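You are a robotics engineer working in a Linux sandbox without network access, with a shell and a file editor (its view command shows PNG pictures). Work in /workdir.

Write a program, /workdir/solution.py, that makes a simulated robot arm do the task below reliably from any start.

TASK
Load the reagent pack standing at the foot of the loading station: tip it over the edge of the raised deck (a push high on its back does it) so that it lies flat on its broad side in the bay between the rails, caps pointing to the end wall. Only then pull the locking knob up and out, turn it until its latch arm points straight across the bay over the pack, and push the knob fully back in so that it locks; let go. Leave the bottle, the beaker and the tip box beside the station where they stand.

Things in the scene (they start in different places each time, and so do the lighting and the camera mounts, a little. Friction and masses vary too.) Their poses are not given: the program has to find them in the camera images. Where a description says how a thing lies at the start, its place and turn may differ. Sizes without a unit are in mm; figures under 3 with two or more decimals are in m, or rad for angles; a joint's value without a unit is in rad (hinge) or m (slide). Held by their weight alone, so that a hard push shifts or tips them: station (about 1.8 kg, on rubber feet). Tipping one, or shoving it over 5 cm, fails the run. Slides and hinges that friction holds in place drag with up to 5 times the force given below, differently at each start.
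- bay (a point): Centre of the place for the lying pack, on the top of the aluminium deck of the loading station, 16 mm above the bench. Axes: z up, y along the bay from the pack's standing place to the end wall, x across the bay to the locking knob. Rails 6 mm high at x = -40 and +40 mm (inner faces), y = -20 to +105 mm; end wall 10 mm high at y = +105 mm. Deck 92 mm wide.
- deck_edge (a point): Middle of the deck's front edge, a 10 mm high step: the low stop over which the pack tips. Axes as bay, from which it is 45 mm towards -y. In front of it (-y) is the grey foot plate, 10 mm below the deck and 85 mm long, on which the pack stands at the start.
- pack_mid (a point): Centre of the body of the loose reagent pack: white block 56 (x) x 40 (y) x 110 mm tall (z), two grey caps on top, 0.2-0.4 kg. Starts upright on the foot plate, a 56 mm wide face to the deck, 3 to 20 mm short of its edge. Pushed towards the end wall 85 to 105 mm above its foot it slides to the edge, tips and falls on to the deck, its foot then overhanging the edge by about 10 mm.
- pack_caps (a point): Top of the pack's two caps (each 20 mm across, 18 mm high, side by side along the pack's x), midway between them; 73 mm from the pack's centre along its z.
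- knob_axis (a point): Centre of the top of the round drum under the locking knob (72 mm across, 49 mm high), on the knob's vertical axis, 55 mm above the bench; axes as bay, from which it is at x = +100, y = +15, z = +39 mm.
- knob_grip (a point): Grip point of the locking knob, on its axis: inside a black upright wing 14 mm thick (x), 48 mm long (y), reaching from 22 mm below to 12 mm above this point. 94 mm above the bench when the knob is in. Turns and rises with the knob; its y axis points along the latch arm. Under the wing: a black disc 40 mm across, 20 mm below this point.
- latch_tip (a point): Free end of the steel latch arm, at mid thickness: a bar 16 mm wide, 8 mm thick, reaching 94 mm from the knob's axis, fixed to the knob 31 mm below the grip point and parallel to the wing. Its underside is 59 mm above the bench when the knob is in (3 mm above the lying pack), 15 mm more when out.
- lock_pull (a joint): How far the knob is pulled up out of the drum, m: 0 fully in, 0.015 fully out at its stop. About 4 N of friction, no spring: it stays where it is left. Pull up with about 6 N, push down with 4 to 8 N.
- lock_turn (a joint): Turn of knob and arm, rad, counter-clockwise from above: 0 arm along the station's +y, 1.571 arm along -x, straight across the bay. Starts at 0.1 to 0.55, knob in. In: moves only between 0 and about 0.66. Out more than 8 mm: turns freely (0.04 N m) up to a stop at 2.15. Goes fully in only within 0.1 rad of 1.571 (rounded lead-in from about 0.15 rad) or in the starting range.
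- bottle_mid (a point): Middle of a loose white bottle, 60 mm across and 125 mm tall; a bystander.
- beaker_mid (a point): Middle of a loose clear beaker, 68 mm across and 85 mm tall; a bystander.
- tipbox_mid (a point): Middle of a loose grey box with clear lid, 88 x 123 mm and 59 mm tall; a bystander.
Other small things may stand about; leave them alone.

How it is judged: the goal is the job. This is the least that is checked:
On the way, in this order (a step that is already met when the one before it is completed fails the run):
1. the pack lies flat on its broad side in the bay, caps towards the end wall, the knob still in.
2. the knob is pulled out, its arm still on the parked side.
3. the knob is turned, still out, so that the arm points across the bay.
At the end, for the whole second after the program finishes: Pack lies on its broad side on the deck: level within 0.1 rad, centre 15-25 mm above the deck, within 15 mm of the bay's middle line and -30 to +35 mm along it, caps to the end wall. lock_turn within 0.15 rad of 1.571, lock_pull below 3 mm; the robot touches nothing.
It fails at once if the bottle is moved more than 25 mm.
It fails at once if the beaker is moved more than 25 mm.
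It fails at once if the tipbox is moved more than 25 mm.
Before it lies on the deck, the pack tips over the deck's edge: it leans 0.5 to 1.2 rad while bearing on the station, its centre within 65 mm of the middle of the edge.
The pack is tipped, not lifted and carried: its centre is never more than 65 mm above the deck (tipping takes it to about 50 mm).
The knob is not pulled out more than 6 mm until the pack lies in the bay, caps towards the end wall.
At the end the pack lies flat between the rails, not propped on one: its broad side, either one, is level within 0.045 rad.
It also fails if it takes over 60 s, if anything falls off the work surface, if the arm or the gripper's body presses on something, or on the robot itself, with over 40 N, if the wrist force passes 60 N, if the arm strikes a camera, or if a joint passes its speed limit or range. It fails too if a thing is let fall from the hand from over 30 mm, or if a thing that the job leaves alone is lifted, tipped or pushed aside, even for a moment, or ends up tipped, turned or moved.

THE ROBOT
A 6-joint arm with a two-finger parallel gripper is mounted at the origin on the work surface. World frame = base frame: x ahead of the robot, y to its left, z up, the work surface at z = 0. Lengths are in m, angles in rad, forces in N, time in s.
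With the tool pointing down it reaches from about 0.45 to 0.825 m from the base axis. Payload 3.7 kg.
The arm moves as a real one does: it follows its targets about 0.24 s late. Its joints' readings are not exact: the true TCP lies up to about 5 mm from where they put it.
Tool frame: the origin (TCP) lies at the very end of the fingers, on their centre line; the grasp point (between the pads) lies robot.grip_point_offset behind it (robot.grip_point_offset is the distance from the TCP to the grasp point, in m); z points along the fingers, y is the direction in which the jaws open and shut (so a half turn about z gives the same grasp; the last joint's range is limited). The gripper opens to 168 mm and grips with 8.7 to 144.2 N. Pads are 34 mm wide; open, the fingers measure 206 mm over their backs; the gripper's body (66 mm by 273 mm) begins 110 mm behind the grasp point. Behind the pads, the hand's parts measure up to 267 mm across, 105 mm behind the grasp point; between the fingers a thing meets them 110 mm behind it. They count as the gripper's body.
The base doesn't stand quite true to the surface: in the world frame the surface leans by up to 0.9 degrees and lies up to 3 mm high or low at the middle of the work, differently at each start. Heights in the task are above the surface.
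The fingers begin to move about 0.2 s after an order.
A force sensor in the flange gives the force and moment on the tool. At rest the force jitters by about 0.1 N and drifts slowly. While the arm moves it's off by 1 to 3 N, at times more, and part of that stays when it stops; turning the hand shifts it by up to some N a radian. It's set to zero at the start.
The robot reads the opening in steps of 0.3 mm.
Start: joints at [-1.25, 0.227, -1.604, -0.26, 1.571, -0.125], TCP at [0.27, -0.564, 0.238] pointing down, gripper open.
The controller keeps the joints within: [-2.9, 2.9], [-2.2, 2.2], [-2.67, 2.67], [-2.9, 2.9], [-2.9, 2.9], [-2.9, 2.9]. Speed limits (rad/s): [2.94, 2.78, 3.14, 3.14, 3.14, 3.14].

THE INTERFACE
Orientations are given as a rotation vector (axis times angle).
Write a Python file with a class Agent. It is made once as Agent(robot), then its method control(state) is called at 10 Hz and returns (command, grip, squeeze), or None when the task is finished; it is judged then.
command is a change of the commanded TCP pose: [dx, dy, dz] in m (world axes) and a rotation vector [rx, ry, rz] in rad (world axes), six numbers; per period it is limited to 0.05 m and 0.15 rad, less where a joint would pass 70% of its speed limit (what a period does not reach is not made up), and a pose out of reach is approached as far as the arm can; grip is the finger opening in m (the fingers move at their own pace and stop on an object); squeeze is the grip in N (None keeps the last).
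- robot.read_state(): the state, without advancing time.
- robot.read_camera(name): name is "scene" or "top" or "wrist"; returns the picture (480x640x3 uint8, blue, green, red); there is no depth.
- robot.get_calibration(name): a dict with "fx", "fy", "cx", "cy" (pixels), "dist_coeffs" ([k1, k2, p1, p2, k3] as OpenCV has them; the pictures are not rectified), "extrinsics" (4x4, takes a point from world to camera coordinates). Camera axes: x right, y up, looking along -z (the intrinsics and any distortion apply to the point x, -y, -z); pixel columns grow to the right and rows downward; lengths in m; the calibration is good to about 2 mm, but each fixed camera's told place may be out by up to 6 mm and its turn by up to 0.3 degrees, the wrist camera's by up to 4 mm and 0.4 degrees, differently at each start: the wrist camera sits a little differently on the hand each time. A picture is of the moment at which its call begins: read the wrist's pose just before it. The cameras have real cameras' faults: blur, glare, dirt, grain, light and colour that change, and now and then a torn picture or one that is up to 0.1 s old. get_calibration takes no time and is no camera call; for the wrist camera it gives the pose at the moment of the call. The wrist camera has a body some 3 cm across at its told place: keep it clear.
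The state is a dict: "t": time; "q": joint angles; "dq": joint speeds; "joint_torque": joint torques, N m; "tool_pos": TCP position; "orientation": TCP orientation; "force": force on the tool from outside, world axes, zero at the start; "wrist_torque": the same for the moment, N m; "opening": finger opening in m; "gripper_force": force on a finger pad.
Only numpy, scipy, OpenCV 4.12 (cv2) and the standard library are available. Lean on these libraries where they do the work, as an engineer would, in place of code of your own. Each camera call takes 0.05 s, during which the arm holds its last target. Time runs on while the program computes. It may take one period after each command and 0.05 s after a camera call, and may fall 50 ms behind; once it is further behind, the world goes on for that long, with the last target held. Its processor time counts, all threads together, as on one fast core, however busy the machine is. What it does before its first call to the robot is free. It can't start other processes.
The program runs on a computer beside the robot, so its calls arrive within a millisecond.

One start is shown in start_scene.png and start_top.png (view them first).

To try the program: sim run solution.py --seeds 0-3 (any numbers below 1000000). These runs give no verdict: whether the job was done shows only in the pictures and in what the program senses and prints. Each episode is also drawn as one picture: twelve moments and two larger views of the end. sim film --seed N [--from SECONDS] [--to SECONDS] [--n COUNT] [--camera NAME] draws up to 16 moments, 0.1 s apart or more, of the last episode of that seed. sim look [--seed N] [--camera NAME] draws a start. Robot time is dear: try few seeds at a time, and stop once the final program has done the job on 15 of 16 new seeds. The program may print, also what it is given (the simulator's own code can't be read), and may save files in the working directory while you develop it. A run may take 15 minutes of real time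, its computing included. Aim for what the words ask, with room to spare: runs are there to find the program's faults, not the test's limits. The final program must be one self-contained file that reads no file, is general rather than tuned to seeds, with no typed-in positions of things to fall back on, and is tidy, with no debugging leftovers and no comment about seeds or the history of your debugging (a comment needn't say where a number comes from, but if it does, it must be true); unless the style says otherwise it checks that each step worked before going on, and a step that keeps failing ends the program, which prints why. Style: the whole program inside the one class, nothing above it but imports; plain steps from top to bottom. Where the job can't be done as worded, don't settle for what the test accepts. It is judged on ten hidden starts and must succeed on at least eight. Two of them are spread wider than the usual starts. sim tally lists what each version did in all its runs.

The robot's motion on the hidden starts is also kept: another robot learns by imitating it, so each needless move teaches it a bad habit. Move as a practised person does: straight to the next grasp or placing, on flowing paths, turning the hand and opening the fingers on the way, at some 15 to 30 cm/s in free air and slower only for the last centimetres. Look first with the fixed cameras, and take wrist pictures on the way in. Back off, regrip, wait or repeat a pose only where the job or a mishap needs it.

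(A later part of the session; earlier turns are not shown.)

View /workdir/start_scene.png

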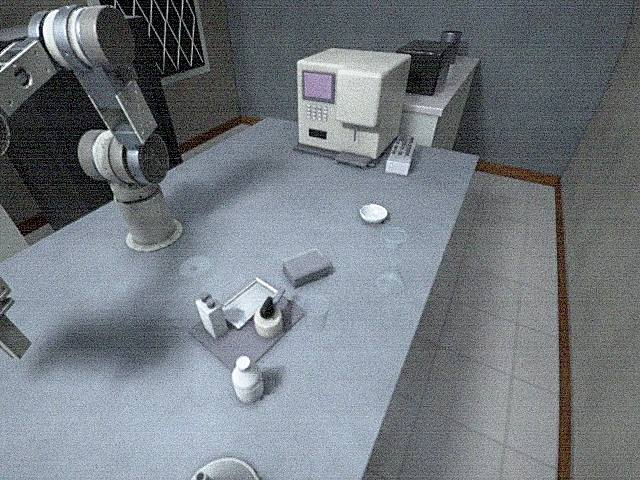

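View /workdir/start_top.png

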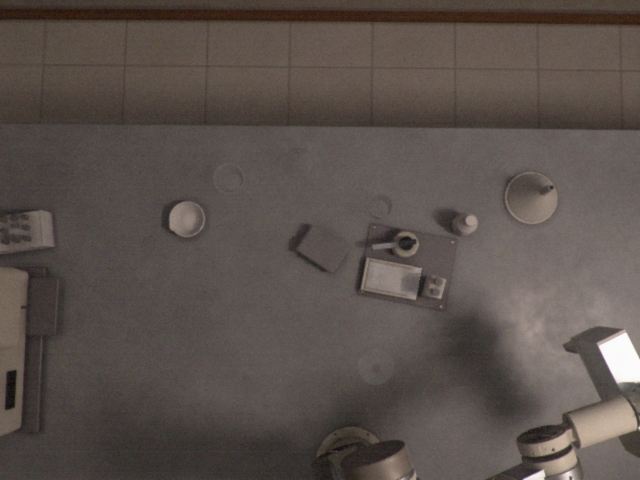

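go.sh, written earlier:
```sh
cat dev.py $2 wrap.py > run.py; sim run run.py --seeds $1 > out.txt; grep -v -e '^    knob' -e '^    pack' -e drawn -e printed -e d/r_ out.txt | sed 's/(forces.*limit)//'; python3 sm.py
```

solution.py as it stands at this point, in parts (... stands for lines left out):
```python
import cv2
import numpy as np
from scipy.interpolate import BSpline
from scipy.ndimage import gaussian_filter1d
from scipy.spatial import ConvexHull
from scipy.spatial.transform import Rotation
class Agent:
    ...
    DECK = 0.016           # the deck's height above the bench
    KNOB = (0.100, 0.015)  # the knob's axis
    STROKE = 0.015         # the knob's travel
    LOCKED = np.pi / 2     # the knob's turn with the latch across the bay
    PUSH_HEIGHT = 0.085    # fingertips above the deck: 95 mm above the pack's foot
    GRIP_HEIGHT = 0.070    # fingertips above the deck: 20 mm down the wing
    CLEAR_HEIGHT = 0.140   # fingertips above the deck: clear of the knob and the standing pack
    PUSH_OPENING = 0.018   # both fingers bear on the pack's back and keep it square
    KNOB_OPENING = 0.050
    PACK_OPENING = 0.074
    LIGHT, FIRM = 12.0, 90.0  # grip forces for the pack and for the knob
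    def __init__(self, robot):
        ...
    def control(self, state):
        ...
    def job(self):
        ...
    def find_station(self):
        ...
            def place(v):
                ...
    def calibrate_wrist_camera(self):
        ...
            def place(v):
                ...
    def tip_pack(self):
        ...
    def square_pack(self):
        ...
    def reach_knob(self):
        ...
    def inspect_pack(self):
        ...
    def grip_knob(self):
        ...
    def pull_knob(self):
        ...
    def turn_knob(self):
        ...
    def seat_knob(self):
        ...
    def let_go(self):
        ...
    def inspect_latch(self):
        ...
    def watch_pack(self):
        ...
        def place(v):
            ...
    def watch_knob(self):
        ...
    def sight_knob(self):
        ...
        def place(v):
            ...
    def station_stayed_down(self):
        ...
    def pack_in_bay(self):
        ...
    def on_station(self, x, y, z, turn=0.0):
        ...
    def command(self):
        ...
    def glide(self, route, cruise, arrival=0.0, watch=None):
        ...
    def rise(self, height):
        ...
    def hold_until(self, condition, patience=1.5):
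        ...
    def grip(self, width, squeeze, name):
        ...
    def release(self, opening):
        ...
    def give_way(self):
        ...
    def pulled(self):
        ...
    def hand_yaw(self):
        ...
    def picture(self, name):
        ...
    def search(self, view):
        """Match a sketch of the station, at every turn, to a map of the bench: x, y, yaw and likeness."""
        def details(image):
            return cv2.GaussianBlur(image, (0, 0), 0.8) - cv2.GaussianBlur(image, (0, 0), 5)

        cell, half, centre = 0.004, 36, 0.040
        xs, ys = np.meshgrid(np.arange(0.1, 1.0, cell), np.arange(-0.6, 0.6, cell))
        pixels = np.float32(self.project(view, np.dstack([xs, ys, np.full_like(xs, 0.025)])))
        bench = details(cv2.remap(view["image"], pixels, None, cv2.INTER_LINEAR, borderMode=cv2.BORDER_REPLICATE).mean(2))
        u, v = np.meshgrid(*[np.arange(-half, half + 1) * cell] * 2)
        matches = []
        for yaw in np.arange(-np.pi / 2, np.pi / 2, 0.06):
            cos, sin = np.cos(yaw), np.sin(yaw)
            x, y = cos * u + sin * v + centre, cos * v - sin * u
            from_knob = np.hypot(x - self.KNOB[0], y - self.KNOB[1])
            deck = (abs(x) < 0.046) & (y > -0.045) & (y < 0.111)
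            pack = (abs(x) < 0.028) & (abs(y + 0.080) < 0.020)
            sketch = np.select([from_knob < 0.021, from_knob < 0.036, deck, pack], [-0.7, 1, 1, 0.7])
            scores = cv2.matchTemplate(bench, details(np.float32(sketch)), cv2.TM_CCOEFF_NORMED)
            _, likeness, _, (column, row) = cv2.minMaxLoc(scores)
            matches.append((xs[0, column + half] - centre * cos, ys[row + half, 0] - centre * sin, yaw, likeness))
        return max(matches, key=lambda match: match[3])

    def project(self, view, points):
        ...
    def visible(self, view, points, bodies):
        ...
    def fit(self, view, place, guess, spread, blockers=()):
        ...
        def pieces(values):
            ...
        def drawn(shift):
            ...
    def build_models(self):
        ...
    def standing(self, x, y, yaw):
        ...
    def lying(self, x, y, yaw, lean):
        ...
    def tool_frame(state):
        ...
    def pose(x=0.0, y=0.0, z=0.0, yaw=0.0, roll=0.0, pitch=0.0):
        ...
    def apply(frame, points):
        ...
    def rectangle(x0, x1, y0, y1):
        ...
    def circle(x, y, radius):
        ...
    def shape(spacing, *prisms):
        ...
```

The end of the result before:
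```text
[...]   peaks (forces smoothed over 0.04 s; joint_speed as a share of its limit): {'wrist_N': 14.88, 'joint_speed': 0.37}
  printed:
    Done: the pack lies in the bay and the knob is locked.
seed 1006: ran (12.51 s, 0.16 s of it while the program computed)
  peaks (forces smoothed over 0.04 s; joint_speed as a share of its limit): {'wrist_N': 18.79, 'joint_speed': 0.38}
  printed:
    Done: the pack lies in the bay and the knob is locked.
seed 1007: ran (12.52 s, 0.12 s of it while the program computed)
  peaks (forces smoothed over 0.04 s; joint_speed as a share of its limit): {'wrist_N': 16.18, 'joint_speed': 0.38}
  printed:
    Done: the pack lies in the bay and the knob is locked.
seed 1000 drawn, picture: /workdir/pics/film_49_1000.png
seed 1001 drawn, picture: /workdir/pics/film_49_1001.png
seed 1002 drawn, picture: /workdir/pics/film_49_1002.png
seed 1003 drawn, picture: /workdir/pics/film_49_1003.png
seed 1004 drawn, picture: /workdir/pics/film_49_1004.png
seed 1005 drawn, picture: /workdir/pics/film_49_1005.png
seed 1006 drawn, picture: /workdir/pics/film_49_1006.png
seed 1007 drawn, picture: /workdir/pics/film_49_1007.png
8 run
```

```bash
cd /workdir; sed -i 's/Match a sketch of the station, at every turn, to a map of the bench: x, y, yaw and likeness./Match a sketch of the station, turned up to 90 degrees either way, to the bench: x, y, yaw, likeness./' solution.py; sim run solution.py --seeds 1008-1015 | tee f2.txt | grep -v drawn; python3 - <<'E'
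import re,cv2,numpy as np
F=re.findall(r'picture: (\S+)',open('f1.txt').read()+open('f2.txt').read())
o=[cv2.normalize(cv2.imread(f)[720:1050,60:560],None,0,255,cv2.NORM_MINMAX) for f in F]
cv2.imwrite('o.png',np.vstack([np.hstack(o[i:i+4]) for i in range(0,16,4)]))
E
cp $(sim film --seed 1012 --from 2.6 --to 5.6 --n 16 --camera wrist | awk '{print $2}') o2.png; sim tally | tail -25
```

View /workdir/o.png

View /workdir/o2.png

```text
seed 1008: ran (12.53 s, 0.13 s of it while the program computed)
  peaks (forces smoothed over 0.04 s; joint_speed as a share of its limit): {'wrist_N': 17.34, 'joint_speed': 0.39}
  printed:
    Done: the pack lies in the bay and the knob is locked.
seed 1009: ran (12.67 s, 0.12 s of it while the program computed)
  peaks (forces smoothed over 0.04 s; joint_speed as a share of its limit): {'wrist_N': 19.86, 'joint_speed': 0.4}
  printed:
    Done: the pack lies in the bay and the knob is locked.
seed 1010: ran (12.32 s, 0.12 s of it while the program computed)
  peaks (forces smoothed over 0.04 s; joint_speed as a share of its limit): {'wrist_N': 17.62, 'joint_speed': 0.39}
  printed:
    Done: the pack lies in the bay and the knob is locked.
seed 1011: ran (12.28 s, 0.13 s of it while the program computed)
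  peaks (forces smoothed over 0.04 s; joint_speed as a share of its limit): {'wrist_N': 17.53, 'joint_speed': 0.36}
  printed:
    Done: the pack lies in the bay and the knob is locked.
seed 1012: ran (12.66 s, 0.11 s of it while the program computed)
  peaks (forces smoothed over 0.04 s; joint_speed as a share of its limit): {'wrist_N': 16.62, 'joint_speed': 0.36}
  printed:
    Done: the pack lies in the bay and the knob is locked.
seed 1013: ran (12.36 s, 0.11 s of it while the program computed)
  peaks (forces smoothed over 0.04 s; joint_speed as a share of its limit): {'wrist_N': 20.27, 'joint_speed': 0.37}
  printed:
    Done: the pack lies in the bay and the knob is locked.
seed 1014: ran (12.87 s, 0.12 s of it while the program computed)
  peaks (forces smoothed over 0.04 s; joint_speed as a share of its limit): {'wrist_N': 14.8, 'joint_speed': 0.38}
  printed:
    Done: the pack lies in the bay and the knob is locked.
seed 1015: ran (12.45 s, 0.15 s of it while the program computed)
  peaks (forces smoothed over 0.04 s; joint_speed as a share of its limit): {'wrist_N': 16.55, 'joint_speed': 0.39}
  printed:
    Done: the pack lies in the bay and the knob is locked.
8 run
version 1, probe.py: 12 runs, on seeds 0-11; peak wrist force 0 N, highest fall 0 mm, largest shift of a thing to be left alone 0 mm
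version 2, probe2.py: 4 runs, on seeds 0-3; peak wrist force 2 N, highest fall 0 mm, largest shift of a thing to be left alone 0 mm
version 3, run.py: 2 runs, on seeds 0-1; peak wrist force 35 N, highest fall 0 mm, largest shift of a thing to be left alone 2 mm
version 4, run.py: 6 runs, on seeds 0-5; peak wrist force 19 N, highest fall 0 mm, largest shift of a thing to be left alone 0 mm
version 5, run.py: 8 runs, on seeds 6-13; peak wrist force 46 N, highest fall 0 mm, largest shift of a thing to be left alone 2 mm
version 6, run.py: 6 runs, on seeds 6-11; peak wrist force 61 N, highest fall 2 mm, largest shift of a thing to be left alone 0 mm
version 7, run.py: 3 runs, on seeds 9-11; peak wrist force 17 N, highest fall 2 mm, largest shift of a thing to be left alone 0 mm
version 8, solution.py: 8 runs, on seeds 1000-1007; peak wrist force 20 N, highest fall 1 mm, largest shift of a thing to be left alone 1 mm
version 9, solution.py as it stands: 8 runs, on seeds 1008-1015; peak wrist force 20 N, highest fall 0 mm, largest shift of a thing to be left alone 3 mm
```

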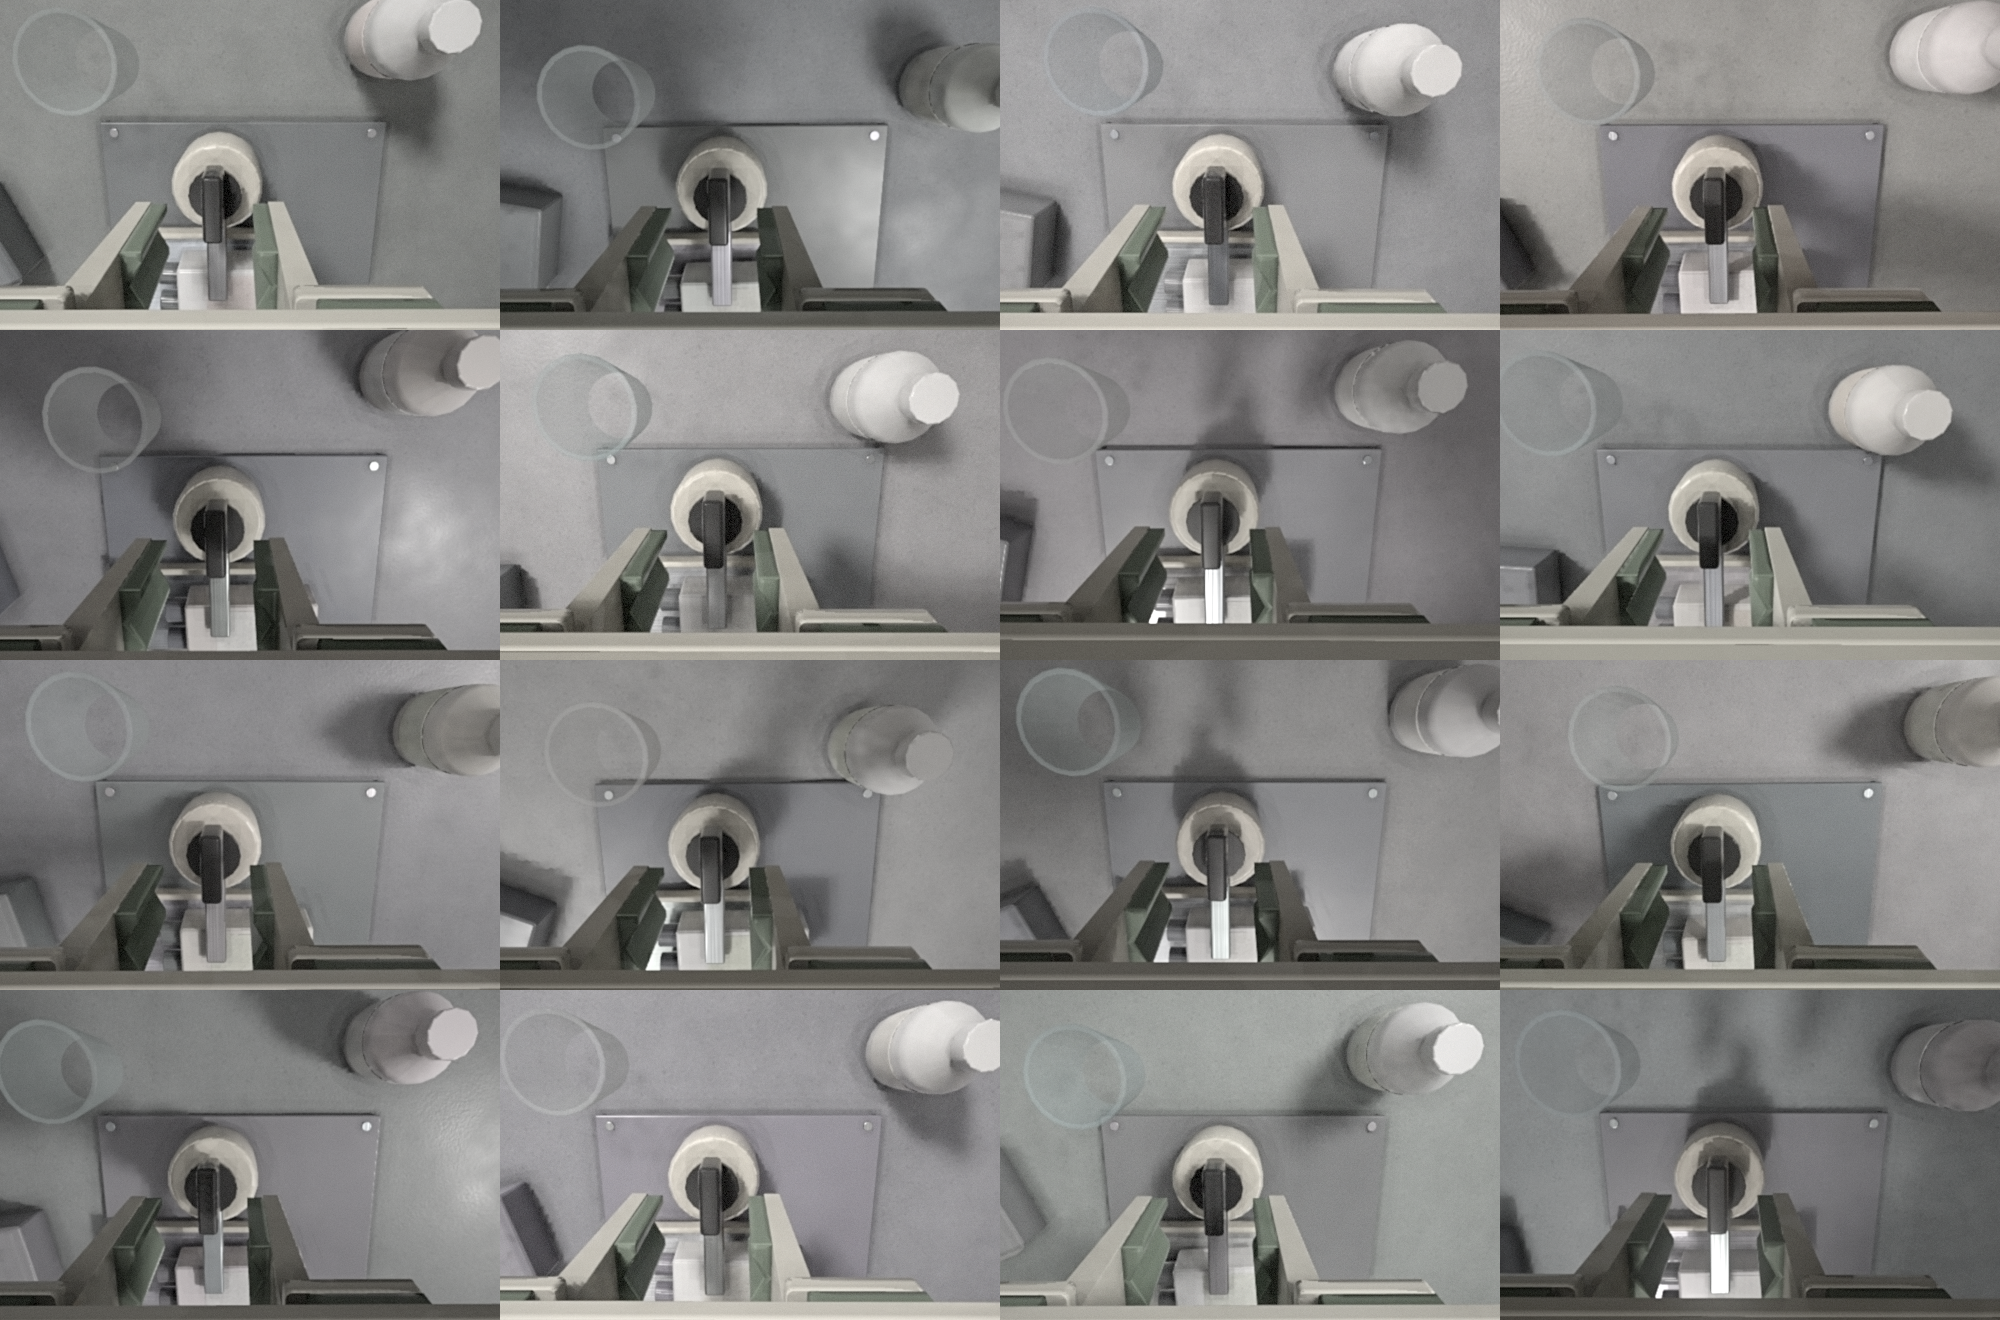

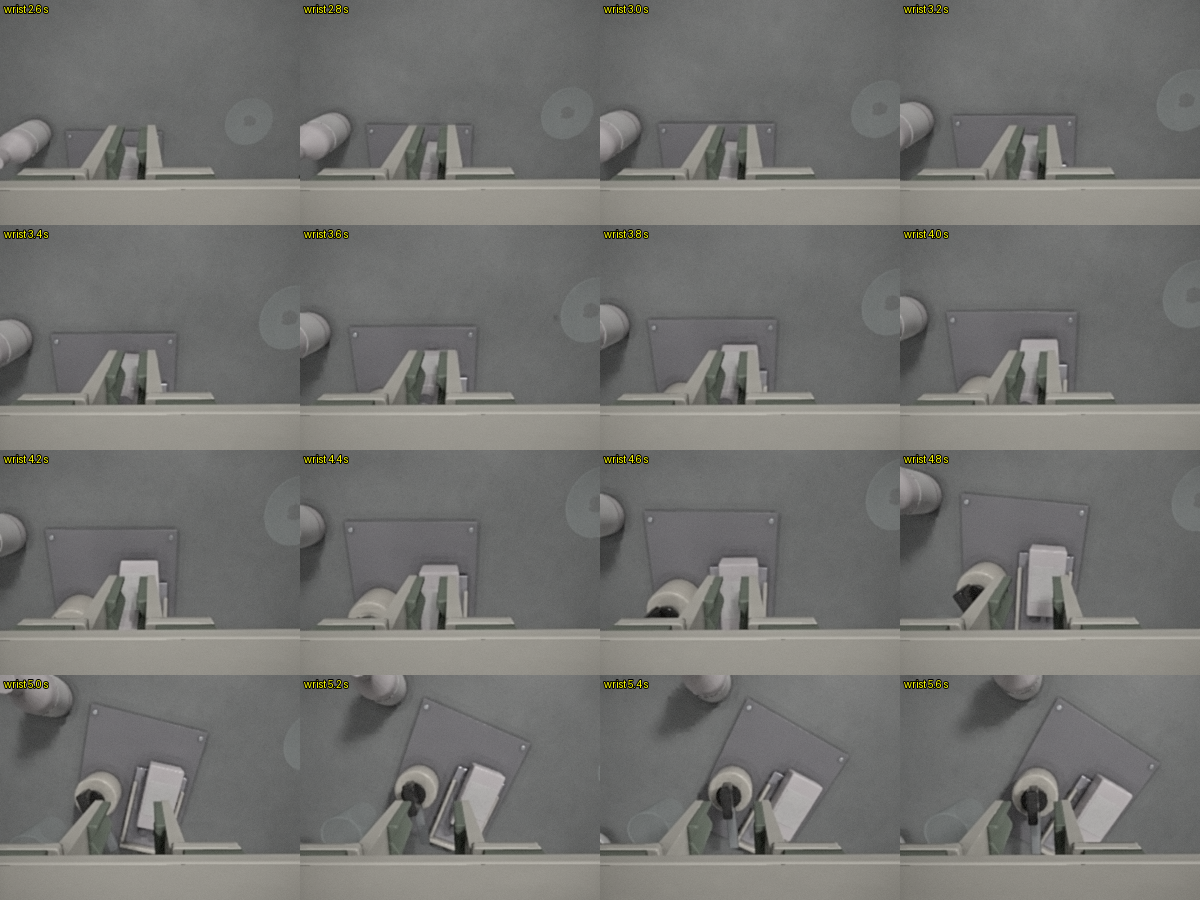

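```bash
cd /workdir; mkdir -p k; for s in 1008 1009 1010 1011 1012 1013 1014 1015; do cp $(sim film --seed $s --n 2 --camera scene | awk '{print $2}') k/s$s.png; done; cp $(sim film --seed 1009 --from 6.2 --to 11 --n 16 --camera wrist | awk '{print $2}') o2.png; python3 - <<'E'
import cv2,numpy as np
o=[]
for s in range(1008,1016):
    im=cv2.imread('k/s%d.png'%s);h=im.shape[0];w=h*4//3;print(im.shape)
    a,b=im[:,:w].astype(int),im[:,w:2*w].astype(int)
    d=np.clip(128+3*(b-a),0,255).astype('u1')
    o.append(cv2.resize(d[int(h*.35):int(h*.95),int(w*.2):int(w*.65)],(480,480),interpolation=cv2.INTER_CUBIC))
cv2.imwrite('o.png',np.vstack([np.hstack(o[:4]),np.hstack(o[4:])]))
E
```

View /workdir/o.png

View /workdir/o2.png

```text
(450, 1200, 3)
(450, 1200, 3)
(450, 1200, 3)
(450, 1200, 3)
(450, 1200, 3)
(450, 1200, 3)
(450, 1200, 3)
(450, 1200, 3)
```

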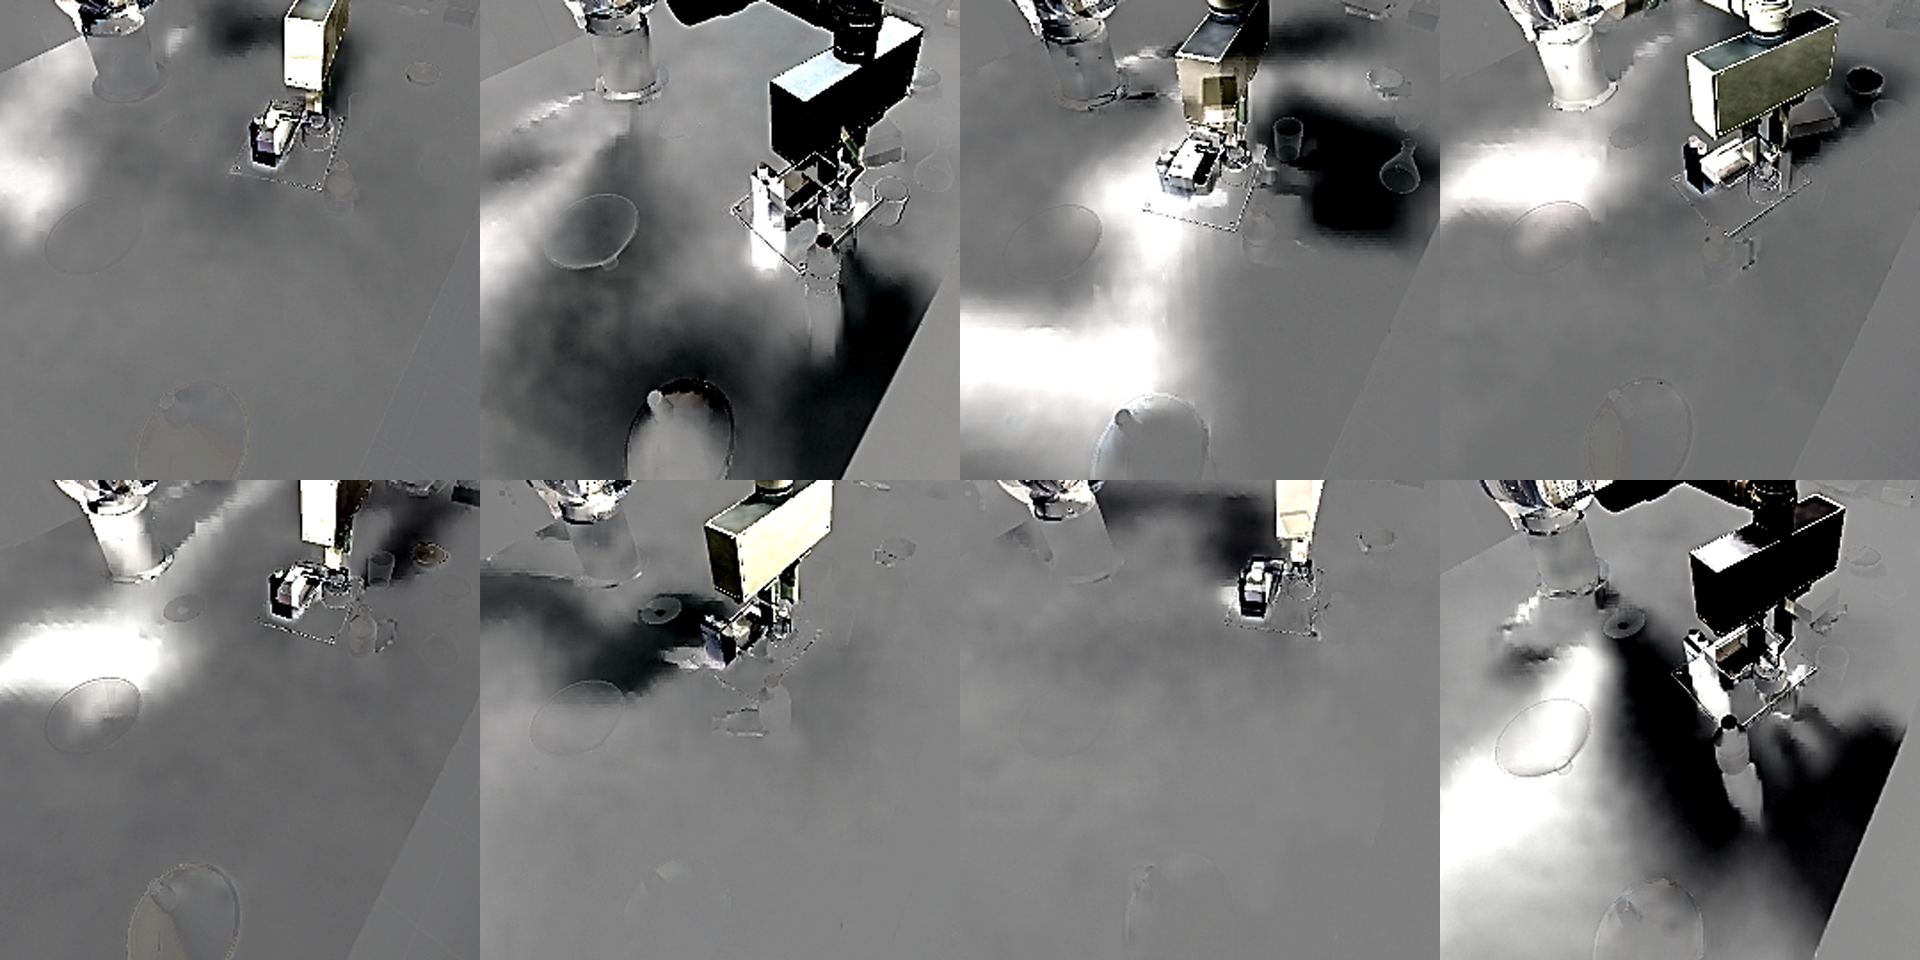

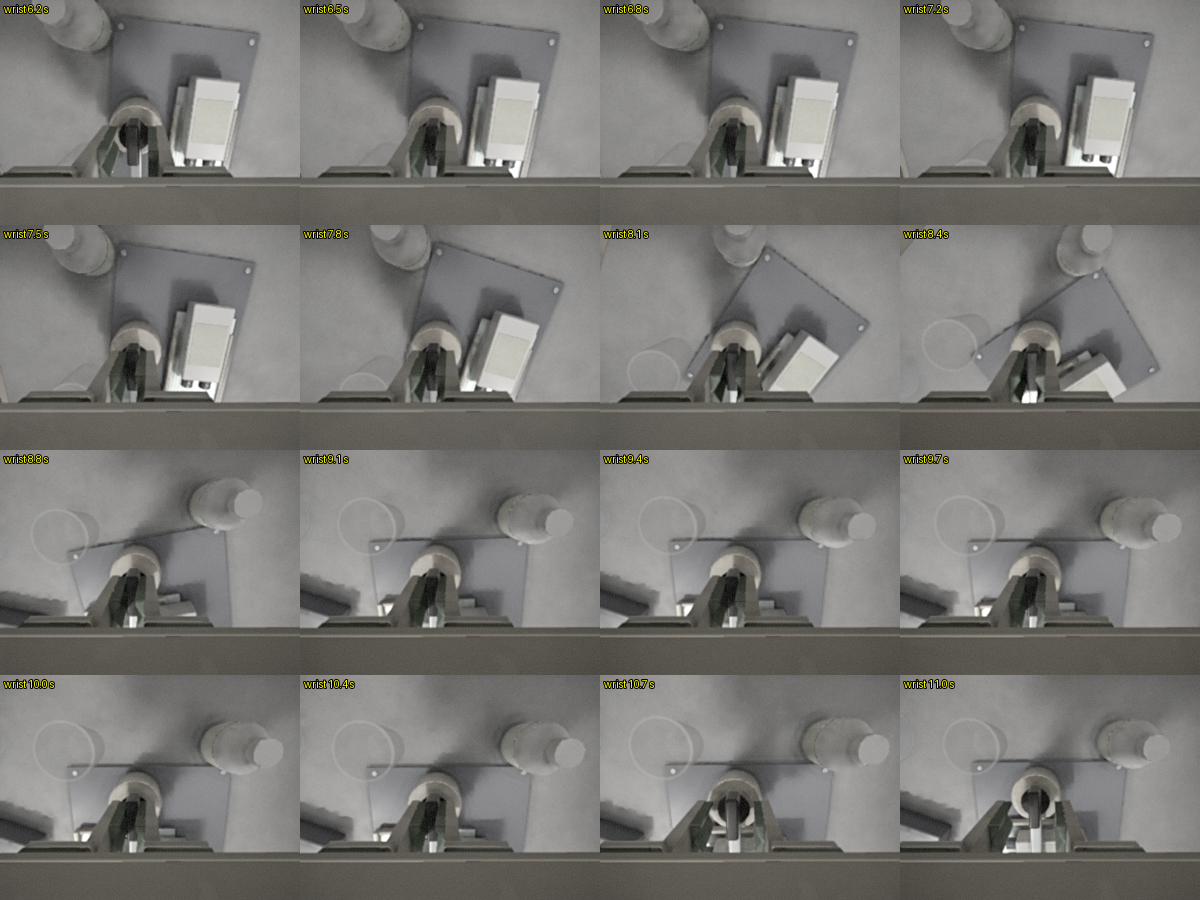

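```bash
cd /workdir; i=0; for p in "0 6.2" "6.8 7.2" "7.6 8.2" "8.8 9.3" "9.9 11"; do set -- $p; cp $(sim film --seed 1009 --from $1 --to $2 --n 2 --camera scene | awk '{print $2}') k/t$i.png; i=$((i+1)); done; cp $(sim film --seed 1009 --from 8.4 --to 11 --n 2 --camera wrist | awk '{print $2}') k/w.png; python3 - <<'E'
import cv2,numpy as np
o=[]
for i in range(5):
    im=cv2.imread('k/t%d.png'%i)
    for a in (im[:,:600],im[:,600:]):
        c=cv2.resize(cv2.normalize(a[245:295,320:370],None,0,255,cv2.NORM_MINMAX),None,fx=8,fy=8,interpolation=cv2.INTER_CUBIC);c[::80]=(0,0,255);c[:,::80]=(0,0,255);o.append(c)
w=cv2.resize(cv2.normalize(cv2.imread('k/w.png')[30:330],None,0,400,cv2.NORM_MINMAX),(2000,500),interpolation=cv2.INTER_CUBIC)
cv2.imwrite('o.png',np.vstack([np.hstack(o[:5]),np.hstack(o[5:]),w]))
E
```

View /workdir/o.png

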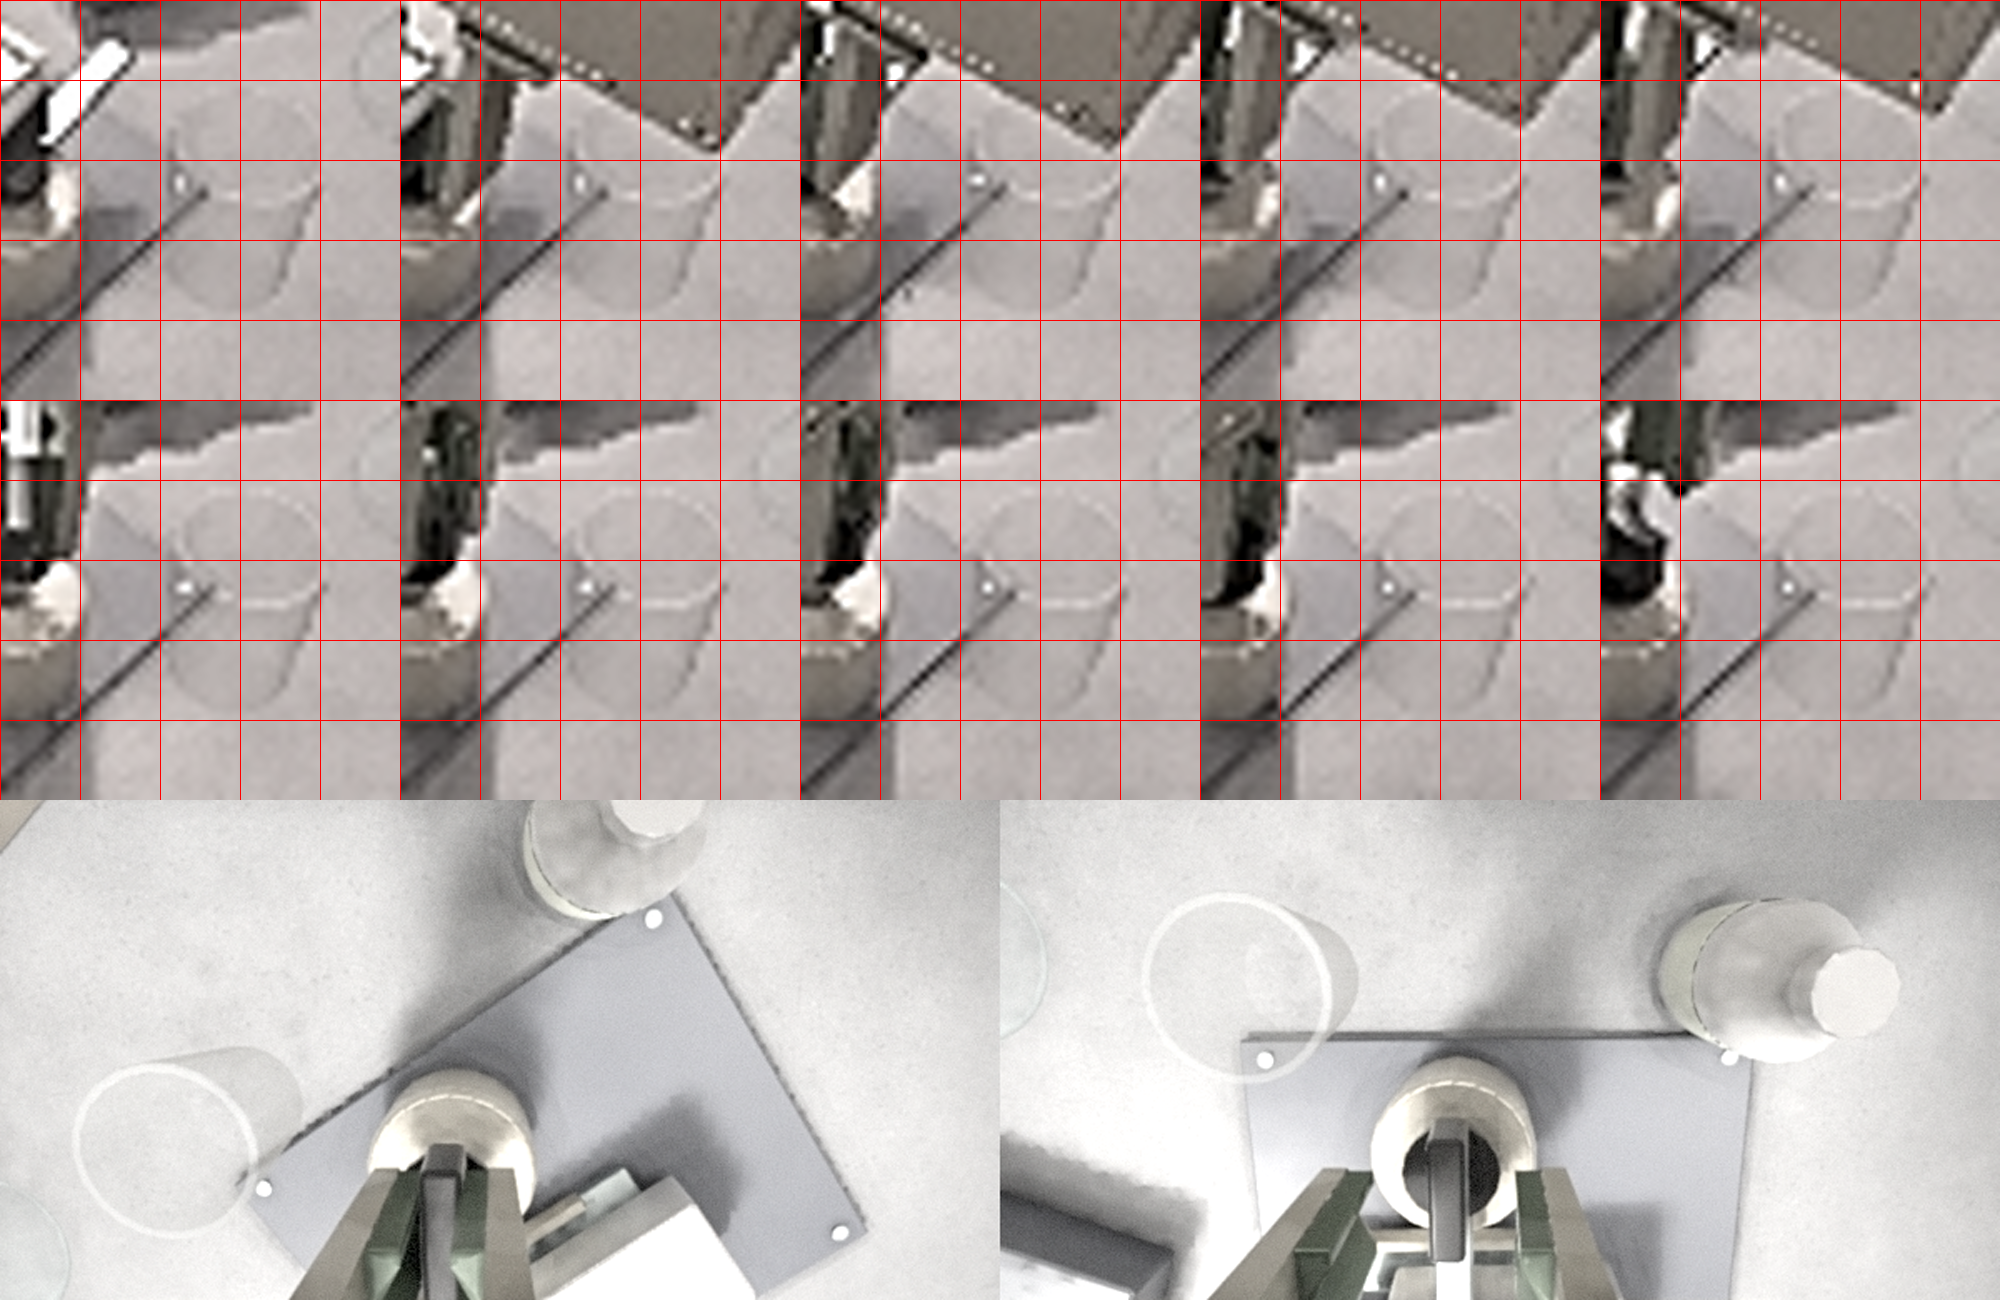

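```bash
cd /workdir; rm -rf d k __pycache__ c.py dev.py fr.py head.py lg.py mis.py probe.py probe2.py run.py sm.py t1.py t2.py t3.py v.py v2.py v3.py vis.py wrap.py go.sh out.txt f1.txt f2.txt o.png o2.png w.png top.png scene.png; ls; grep -n -i -e 'print(' -e seed -e 'open(' -e '#D' solution.py; sim tally | tail -2
```

```text
pics
solution.py
start_scene.png
start_top.png
39:            print("Stopped:", reason)
228:                print("Done: the pack lies in the bay and the knob is locked.")
version 8, solution.py: 8 runs, on seeds 1000-1007; peak wrist force 20 N, highest fall 1 mm, largest shift of a thing to be left alone 1 mm
version 9, solution.py as it stands: 8 runs, on seeds 1008-1015; peak wrist force 20 N, highest fall 0 mm, largest shift of a thing to be left alone 3 mm
```

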